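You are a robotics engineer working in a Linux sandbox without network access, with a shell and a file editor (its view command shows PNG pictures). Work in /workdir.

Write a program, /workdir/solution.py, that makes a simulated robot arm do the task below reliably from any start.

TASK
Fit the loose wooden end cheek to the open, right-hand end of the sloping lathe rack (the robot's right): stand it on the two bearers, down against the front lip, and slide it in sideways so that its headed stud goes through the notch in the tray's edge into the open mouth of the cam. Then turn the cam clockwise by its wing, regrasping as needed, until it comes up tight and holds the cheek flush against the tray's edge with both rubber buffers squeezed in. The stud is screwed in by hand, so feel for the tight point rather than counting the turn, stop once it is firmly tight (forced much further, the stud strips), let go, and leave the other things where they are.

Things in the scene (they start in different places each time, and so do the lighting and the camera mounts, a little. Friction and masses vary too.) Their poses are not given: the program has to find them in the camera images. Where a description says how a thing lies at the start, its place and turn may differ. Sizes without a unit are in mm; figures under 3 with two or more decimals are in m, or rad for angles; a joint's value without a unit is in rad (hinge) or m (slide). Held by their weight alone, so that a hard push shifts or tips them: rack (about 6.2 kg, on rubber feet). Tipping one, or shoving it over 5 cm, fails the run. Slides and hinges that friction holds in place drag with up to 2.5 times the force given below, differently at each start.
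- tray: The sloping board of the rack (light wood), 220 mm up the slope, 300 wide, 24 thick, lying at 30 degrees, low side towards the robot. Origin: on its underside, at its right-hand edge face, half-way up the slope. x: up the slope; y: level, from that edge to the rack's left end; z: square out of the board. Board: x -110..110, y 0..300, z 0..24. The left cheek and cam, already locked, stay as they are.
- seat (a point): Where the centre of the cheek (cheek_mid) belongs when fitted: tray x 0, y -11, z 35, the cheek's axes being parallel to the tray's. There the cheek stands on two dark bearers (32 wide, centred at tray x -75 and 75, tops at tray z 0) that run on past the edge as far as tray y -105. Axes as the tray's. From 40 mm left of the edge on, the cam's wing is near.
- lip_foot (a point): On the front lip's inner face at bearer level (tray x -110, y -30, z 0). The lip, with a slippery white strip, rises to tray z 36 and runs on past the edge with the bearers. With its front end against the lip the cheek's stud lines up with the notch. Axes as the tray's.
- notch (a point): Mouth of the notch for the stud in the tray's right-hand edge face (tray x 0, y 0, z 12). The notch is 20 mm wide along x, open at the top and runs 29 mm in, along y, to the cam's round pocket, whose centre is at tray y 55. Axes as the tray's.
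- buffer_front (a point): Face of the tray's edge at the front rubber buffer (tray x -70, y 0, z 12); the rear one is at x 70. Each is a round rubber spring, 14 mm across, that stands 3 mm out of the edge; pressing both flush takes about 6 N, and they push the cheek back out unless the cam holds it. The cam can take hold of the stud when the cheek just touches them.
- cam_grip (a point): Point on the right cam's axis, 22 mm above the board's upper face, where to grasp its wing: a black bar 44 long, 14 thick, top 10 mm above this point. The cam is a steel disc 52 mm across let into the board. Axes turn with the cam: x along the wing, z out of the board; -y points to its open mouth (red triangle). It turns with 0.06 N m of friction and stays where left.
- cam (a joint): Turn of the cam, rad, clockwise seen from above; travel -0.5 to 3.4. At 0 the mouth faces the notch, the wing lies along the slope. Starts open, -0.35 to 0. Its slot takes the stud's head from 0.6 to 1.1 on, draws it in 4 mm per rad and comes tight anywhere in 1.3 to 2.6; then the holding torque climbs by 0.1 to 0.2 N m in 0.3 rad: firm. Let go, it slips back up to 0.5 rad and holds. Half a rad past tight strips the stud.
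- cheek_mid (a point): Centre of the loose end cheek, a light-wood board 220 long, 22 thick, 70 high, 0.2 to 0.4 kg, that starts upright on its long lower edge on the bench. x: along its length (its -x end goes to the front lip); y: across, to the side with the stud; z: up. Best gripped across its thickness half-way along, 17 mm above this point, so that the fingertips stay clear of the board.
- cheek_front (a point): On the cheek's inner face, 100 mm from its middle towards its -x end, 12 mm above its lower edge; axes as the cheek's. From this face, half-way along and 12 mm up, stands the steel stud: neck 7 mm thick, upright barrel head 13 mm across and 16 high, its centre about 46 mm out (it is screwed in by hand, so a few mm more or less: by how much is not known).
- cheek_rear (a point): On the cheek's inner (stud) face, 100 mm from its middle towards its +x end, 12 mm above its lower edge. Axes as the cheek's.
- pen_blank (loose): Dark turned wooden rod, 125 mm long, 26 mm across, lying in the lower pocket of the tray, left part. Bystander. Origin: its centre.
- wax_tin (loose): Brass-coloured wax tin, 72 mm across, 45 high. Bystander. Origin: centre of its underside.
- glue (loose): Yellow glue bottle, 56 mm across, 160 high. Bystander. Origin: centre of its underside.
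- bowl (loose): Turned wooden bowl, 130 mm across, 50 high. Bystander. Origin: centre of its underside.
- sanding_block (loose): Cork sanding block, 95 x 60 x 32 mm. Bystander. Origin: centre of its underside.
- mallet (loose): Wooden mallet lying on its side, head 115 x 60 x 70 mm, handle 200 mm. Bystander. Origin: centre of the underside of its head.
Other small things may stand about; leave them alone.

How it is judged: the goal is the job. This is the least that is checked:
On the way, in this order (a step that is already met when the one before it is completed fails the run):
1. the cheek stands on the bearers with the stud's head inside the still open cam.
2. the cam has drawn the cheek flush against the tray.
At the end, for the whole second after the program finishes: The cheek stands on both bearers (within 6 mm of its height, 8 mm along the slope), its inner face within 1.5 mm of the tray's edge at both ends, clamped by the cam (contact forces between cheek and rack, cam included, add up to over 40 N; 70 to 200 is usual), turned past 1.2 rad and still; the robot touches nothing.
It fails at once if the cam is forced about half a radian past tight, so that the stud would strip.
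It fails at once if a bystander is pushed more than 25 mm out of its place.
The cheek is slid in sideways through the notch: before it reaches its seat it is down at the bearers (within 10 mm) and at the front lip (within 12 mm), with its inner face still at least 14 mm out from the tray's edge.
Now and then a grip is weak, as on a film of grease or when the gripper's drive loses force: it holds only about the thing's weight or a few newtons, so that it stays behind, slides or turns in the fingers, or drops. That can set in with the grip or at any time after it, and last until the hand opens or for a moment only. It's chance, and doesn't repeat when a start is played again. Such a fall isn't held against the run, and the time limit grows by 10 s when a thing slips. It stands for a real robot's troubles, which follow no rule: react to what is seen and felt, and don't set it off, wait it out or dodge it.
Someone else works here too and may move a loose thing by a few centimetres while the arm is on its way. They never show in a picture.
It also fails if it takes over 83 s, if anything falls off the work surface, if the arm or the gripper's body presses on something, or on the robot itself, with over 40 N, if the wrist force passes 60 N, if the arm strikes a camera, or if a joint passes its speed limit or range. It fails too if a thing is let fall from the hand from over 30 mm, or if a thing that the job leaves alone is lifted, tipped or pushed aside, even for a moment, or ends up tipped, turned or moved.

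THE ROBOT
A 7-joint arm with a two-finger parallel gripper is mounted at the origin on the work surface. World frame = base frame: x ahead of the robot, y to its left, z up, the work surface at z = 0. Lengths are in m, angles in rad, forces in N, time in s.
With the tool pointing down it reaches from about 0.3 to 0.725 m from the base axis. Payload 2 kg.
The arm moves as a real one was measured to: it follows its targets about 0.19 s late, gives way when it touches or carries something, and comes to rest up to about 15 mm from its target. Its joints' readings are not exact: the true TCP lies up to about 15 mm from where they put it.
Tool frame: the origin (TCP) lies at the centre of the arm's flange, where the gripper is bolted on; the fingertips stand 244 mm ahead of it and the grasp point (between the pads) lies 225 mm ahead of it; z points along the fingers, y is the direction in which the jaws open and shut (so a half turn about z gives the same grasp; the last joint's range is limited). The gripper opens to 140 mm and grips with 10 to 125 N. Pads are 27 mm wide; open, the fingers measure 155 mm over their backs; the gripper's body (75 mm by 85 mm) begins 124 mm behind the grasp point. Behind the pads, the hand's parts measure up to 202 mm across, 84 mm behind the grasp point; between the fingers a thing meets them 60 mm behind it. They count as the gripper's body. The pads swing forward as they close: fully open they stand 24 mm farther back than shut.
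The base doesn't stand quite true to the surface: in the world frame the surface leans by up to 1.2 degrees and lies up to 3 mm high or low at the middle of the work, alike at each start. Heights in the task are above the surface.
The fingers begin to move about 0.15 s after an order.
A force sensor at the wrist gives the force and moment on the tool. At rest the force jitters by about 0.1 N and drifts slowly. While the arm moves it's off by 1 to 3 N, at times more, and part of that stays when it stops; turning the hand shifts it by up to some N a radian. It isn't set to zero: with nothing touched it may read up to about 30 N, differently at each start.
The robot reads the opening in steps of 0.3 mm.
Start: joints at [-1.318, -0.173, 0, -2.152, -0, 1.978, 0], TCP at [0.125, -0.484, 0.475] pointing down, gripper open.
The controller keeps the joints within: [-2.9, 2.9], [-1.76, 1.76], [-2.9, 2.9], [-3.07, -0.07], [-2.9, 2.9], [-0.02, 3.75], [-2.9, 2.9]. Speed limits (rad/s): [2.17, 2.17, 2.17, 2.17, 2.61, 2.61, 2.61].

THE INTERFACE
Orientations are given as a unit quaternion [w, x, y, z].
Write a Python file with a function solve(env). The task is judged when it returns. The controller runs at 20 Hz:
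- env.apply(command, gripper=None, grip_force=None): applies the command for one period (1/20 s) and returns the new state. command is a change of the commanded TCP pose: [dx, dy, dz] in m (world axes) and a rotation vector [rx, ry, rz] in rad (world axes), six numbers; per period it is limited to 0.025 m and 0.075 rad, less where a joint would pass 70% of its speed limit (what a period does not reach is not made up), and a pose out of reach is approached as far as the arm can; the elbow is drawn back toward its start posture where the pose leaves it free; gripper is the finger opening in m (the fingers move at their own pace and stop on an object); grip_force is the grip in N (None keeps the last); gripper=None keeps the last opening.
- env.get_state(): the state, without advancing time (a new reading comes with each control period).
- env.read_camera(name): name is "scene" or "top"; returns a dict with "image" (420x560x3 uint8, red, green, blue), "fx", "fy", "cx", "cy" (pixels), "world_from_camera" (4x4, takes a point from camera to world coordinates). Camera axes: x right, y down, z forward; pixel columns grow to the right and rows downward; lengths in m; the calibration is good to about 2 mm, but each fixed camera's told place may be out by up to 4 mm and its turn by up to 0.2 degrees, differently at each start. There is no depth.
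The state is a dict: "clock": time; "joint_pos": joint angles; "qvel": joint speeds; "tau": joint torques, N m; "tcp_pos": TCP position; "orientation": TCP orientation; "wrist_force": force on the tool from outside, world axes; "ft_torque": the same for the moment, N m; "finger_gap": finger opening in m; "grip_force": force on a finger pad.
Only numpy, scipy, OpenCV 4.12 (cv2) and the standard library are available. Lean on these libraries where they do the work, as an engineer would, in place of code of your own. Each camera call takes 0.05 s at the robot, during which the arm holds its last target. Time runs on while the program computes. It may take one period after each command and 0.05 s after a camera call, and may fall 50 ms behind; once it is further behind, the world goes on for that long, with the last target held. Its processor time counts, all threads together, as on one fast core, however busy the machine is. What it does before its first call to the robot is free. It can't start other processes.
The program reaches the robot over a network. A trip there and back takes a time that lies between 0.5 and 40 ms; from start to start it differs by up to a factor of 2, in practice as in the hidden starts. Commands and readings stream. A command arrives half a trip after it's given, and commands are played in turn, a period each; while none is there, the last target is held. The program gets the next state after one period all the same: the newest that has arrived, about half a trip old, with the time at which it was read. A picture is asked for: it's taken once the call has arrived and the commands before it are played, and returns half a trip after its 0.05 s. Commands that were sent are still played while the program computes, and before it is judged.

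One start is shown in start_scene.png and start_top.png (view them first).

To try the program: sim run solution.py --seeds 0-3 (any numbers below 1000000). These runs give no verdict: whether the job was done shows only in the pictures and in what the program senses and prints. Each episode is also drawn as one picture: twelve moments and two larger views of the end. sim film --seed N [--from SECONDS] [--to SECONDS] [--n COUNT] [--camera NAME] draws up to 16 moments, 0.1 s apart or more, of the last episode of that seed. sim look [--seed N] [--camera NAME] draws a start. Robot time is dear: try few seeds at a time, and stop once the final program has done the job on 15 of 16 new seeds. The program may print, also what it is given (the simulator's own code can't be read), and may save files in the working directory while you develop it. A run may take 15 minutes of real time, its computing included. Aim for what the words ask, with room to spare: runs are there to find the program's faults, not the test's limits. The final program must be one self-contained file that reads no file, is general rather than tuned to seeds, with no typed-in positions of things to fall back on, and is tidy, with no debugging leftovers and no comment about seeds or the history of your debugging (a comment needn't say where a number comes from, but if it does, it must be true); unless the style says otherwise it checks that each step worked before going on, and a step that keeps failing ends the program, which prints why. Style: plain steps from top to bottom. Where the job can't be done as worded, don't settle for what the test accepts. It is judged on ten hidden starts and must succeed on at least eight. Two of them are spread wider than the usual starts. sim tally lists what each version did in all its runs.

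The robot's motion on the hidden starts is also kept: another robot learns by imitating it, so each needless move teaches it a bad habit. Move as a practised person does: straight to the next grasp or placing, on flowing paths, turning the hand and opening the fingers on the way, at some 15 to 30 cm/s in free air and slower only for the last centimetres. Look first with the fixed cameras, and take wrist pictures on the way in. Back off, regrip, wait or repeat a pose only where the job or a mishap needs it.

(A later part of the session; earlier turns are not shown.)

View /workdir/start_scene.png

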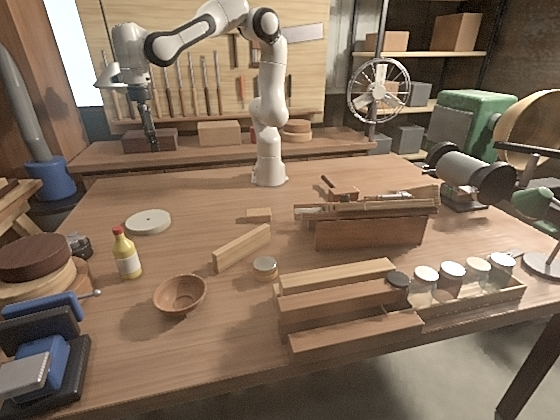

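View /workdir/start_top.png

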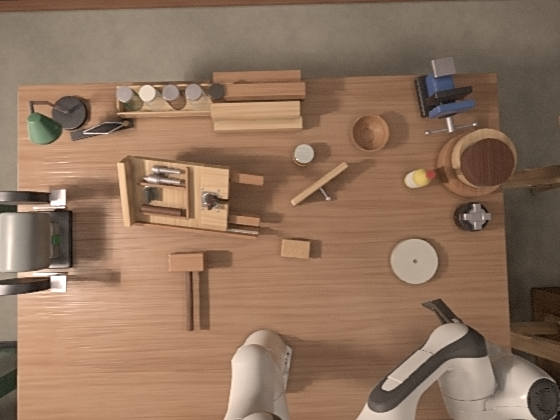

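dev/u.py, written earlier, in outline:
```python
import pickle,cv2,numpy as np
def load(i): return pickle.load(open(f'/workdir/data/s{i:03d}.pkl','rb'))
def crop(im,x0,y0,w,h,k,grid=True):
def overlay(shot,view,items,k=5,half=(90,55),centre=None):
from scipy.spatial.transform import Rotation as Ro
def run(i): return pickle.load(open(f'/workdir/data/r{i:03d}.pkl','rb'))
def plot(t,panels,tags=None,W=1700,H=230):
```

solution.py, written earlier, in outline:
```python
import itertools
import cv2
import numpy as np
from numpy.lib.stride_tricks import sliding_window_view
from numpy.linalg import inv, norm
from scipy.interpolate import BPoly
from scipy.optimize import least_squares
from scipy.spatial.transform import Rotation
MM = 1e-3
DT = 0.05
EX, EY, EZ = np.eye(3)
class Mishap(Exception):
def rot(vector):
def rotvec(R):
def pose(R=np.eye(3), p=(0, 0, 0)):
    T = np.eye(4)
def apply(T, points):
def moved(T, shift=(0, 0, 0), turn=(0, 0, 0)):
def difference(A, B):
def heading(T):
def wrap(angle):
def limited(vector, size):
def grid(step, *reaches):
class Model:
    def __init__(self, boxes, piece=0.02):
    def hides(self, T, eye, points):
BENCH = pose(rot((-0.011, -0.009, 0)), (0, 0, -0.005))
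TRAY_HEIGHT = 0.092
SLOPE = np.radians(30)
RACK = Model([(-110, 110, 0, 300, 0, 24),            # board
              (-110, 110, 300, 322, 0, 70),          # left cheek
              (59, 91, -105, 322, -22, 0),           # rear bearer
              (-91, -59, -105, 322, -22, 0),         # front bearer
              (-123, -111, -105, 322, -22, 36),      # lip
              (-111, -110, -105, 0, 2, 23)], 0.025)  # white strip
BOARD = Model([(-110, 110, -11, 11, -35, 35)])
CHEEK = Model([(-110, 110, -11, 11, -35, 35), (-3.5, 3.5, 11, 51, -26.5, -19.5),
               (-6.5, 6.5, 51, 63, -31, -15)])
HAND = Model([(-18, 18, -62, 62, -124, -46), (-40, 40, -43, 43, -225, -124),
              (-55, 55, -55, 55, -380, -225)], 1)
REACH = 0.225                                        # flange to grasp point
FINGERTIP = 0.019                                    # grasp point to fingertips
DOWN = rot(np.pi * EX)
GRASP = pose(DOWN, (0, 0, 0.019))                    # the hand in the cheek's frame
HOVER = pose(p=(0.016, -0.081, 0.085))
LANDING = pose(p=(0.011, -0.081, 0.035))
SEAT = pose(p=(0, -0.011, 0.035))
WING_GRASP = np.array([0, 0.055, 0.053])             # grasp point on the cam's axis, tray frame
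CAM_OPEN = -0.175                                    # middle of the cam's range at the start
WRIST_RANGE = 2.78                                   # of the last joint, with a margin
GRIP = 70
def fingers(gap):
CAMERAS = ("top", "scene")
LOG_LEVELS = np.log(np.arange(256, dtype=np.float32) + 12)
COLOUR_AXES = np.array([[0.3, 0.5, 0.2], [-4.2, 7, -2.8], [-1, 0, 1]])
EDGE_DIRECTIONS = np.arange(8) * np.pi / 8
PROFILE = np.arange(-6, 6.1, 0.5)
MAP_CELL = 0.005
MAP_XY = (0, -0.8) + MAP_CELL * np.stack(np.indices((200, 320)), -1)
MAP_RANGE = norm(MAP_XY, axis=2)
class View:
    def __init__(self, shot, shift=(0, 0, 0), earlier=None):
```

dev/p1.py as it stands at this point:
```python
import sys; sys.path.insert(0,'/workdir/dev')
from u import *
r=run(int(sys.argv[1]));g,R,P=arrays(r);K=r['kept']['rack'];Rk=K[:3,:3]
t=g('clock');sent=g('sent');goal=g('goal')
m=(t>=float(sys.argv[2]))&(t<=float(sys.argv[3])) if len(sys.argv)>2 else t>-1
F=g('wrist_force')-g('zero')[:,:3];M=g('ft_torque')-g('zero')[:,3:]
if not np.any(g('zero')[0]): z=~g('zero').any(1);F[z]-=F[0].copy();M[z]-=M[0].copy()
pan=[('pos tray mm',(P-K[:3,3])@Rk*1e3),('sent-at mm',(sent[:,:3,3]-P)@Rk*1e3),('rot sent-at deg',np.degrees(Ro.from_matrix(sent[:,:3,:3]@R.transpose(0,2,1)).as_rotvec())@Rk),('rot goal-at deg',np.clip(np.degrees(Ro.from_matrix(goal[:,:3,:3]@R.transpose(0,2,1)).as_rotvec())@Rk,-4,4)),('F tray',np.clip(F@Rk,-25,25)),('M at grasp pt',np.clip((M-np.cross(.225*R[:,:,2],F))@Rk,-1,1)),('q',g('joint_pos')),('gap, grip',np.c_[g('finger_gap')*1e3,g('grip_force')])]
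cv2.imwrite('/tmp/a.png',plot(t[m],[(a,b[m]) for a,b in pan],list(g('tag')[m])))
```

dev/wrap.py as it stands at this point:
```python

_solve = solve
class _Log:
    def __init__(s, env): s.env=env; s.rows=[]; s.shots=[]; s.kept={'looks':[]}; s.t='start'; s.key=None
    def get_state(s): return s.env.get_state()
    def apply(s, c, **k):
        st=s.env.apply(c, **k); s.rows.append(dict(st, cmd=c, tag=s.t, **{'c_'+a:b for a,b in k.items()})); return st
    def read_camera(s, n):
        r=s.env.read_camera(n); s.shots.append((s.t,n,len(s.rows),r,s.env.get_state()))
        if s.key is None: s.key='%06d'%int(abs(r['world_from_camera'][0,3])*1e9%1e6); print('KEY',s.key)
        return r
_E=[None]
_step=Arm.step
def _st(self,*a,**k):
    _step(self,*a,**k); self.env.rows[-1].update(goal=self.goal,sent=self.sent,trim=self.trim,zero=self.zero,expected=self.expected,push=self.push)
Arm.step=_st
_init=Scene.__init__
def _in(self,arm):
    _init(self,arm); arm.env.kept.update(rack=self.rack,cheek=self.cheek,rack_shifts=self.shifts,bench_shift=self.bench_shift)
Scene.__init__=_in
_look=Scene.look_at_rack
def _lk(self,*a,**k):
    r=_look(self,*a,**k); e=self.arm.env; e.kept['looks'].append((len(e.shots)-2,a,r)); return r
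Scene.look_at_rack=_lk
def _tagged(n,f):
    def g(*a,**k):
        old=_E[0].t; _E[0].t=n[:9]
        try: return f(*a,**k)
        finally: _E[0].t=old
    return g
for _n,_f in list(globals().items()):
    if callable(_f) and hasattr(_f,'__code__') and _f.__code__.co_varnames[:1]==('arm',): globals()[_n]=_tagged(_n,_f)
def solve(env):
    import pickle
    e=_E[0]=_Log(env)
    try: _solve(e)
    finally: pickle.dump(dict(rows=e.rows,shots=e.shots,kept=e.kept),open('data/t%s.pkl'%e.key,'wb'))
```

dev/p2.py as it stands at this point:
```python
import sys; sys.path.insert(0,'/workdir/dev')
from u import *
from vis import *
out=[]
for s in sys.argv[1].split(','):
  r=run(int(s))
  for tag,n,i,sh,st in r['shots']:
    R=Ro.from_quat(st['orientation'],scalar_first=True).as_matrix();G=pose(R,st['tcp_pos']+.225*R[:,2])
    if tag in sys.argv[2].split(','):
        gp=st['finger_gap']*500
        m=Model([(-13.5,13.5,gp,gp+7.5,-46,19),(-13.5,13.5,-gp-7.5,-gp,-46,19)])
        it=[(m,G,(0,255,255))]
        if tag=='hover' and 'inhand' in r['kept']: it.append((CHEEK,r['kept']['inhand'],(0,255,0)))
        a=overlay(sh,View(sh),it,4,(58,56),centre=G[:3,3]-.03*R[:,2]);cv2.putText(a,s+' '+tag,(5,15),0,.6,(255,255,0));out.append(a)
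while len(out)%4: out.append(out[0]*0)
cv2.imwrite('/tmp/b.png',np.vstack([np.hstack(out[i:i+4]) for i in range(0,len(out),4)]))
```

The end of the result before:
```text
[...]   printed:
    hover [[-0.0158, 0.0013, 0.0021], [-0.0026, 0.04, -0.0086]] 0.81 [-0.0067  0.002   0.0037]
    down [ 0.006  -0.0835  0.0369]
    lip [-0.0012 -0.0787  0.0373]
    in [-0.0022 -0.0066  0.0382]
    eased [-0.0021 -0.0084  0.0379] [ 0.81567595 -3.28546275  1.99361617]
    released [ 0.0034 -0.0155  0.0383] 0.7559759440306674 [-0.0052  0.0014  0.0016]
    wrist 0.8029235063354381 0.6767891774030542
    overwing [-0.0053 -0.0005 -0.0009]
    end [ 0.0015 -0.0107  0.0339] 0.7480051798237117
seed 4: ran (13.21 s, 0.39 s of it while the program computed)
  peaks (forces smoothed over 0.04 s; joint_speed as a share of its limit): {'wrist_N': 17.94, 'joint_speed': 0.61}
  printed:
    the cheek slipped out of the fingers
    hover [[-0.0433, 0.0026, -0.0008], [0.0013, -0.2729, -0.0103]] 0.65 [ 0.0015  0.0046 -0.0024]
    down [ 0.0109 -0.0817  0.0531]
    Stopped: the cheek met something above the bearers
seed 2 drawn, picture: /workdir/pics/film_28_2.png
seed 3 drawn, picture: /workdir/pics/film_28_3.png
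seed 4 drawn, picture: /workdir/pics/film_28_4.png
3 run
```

```bash
cd /workdir; sed -i "s/('M at grasp pt'.*,('q'/('M sensor',np.clip(M@Rk,-3,3)),('twist',np.clip(-np.einsum('ni,ni->n',M,R[:,:,2]),-.3,.6)),('q'/; s/H=230/H=200/" dev/p1.py; sed -i 's/H=230/H=205/' dev/u.py; python3 dev/p1.py 2; cp /tmp/a.png /tmp/c.png; python3 dev/p1.py 4
cat > dev/p2.py <<'E'
import sys; sys.path.insert(0,'/workdir/dev');sys.path.insert(0,'/workdir')
from u import *
from solution import *
out=[]
for s in sys.argv[1].split(','):
  r=run(int(s))
  looks=r['kept']['looks']
  if len(sys.argv)>2: looks=[looks[int(i)] for i in sys.argv[2].split(',') if int(i)<len(looks)]
  for i,a,res in looks:
    for j in (0,1):
        tag,n,_,sh,st=r['shots'][i+j];st=r['shots'][i+1][4]
        R=Ro.from_quat(st['orientation'],scalar_first=True).as_matrix();G=pose(R,st['tcp_pos']+.225*R[:,2])
        it=[(fingers(st['finger_gap']),moved(G,res[-1]),(0,255,255)),(CHEEK,res[0],(0,255,0))]
        a=overlay(sh,View(sh,r['kept']['rack_shifts'][j]),it,4,(58,52),centre=res[0][:3,3]+(0,.02,.01));cv2.putText(a,s+' '+tag,(5,15),0,.6,(255,255,0));out.append(a)
while len(out)%4: out.append(out[0]*0)
cv2.imwrite('/tmp/b.png',np.vstack([np.hstack(out[i:i+4]) for i in range(0,len(out),4)]))
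E
python3 dev/p2.py 2,3,4 0,1,2
```

View /tmp/c.png

View /tmp/a.png

View /tmp/b.png

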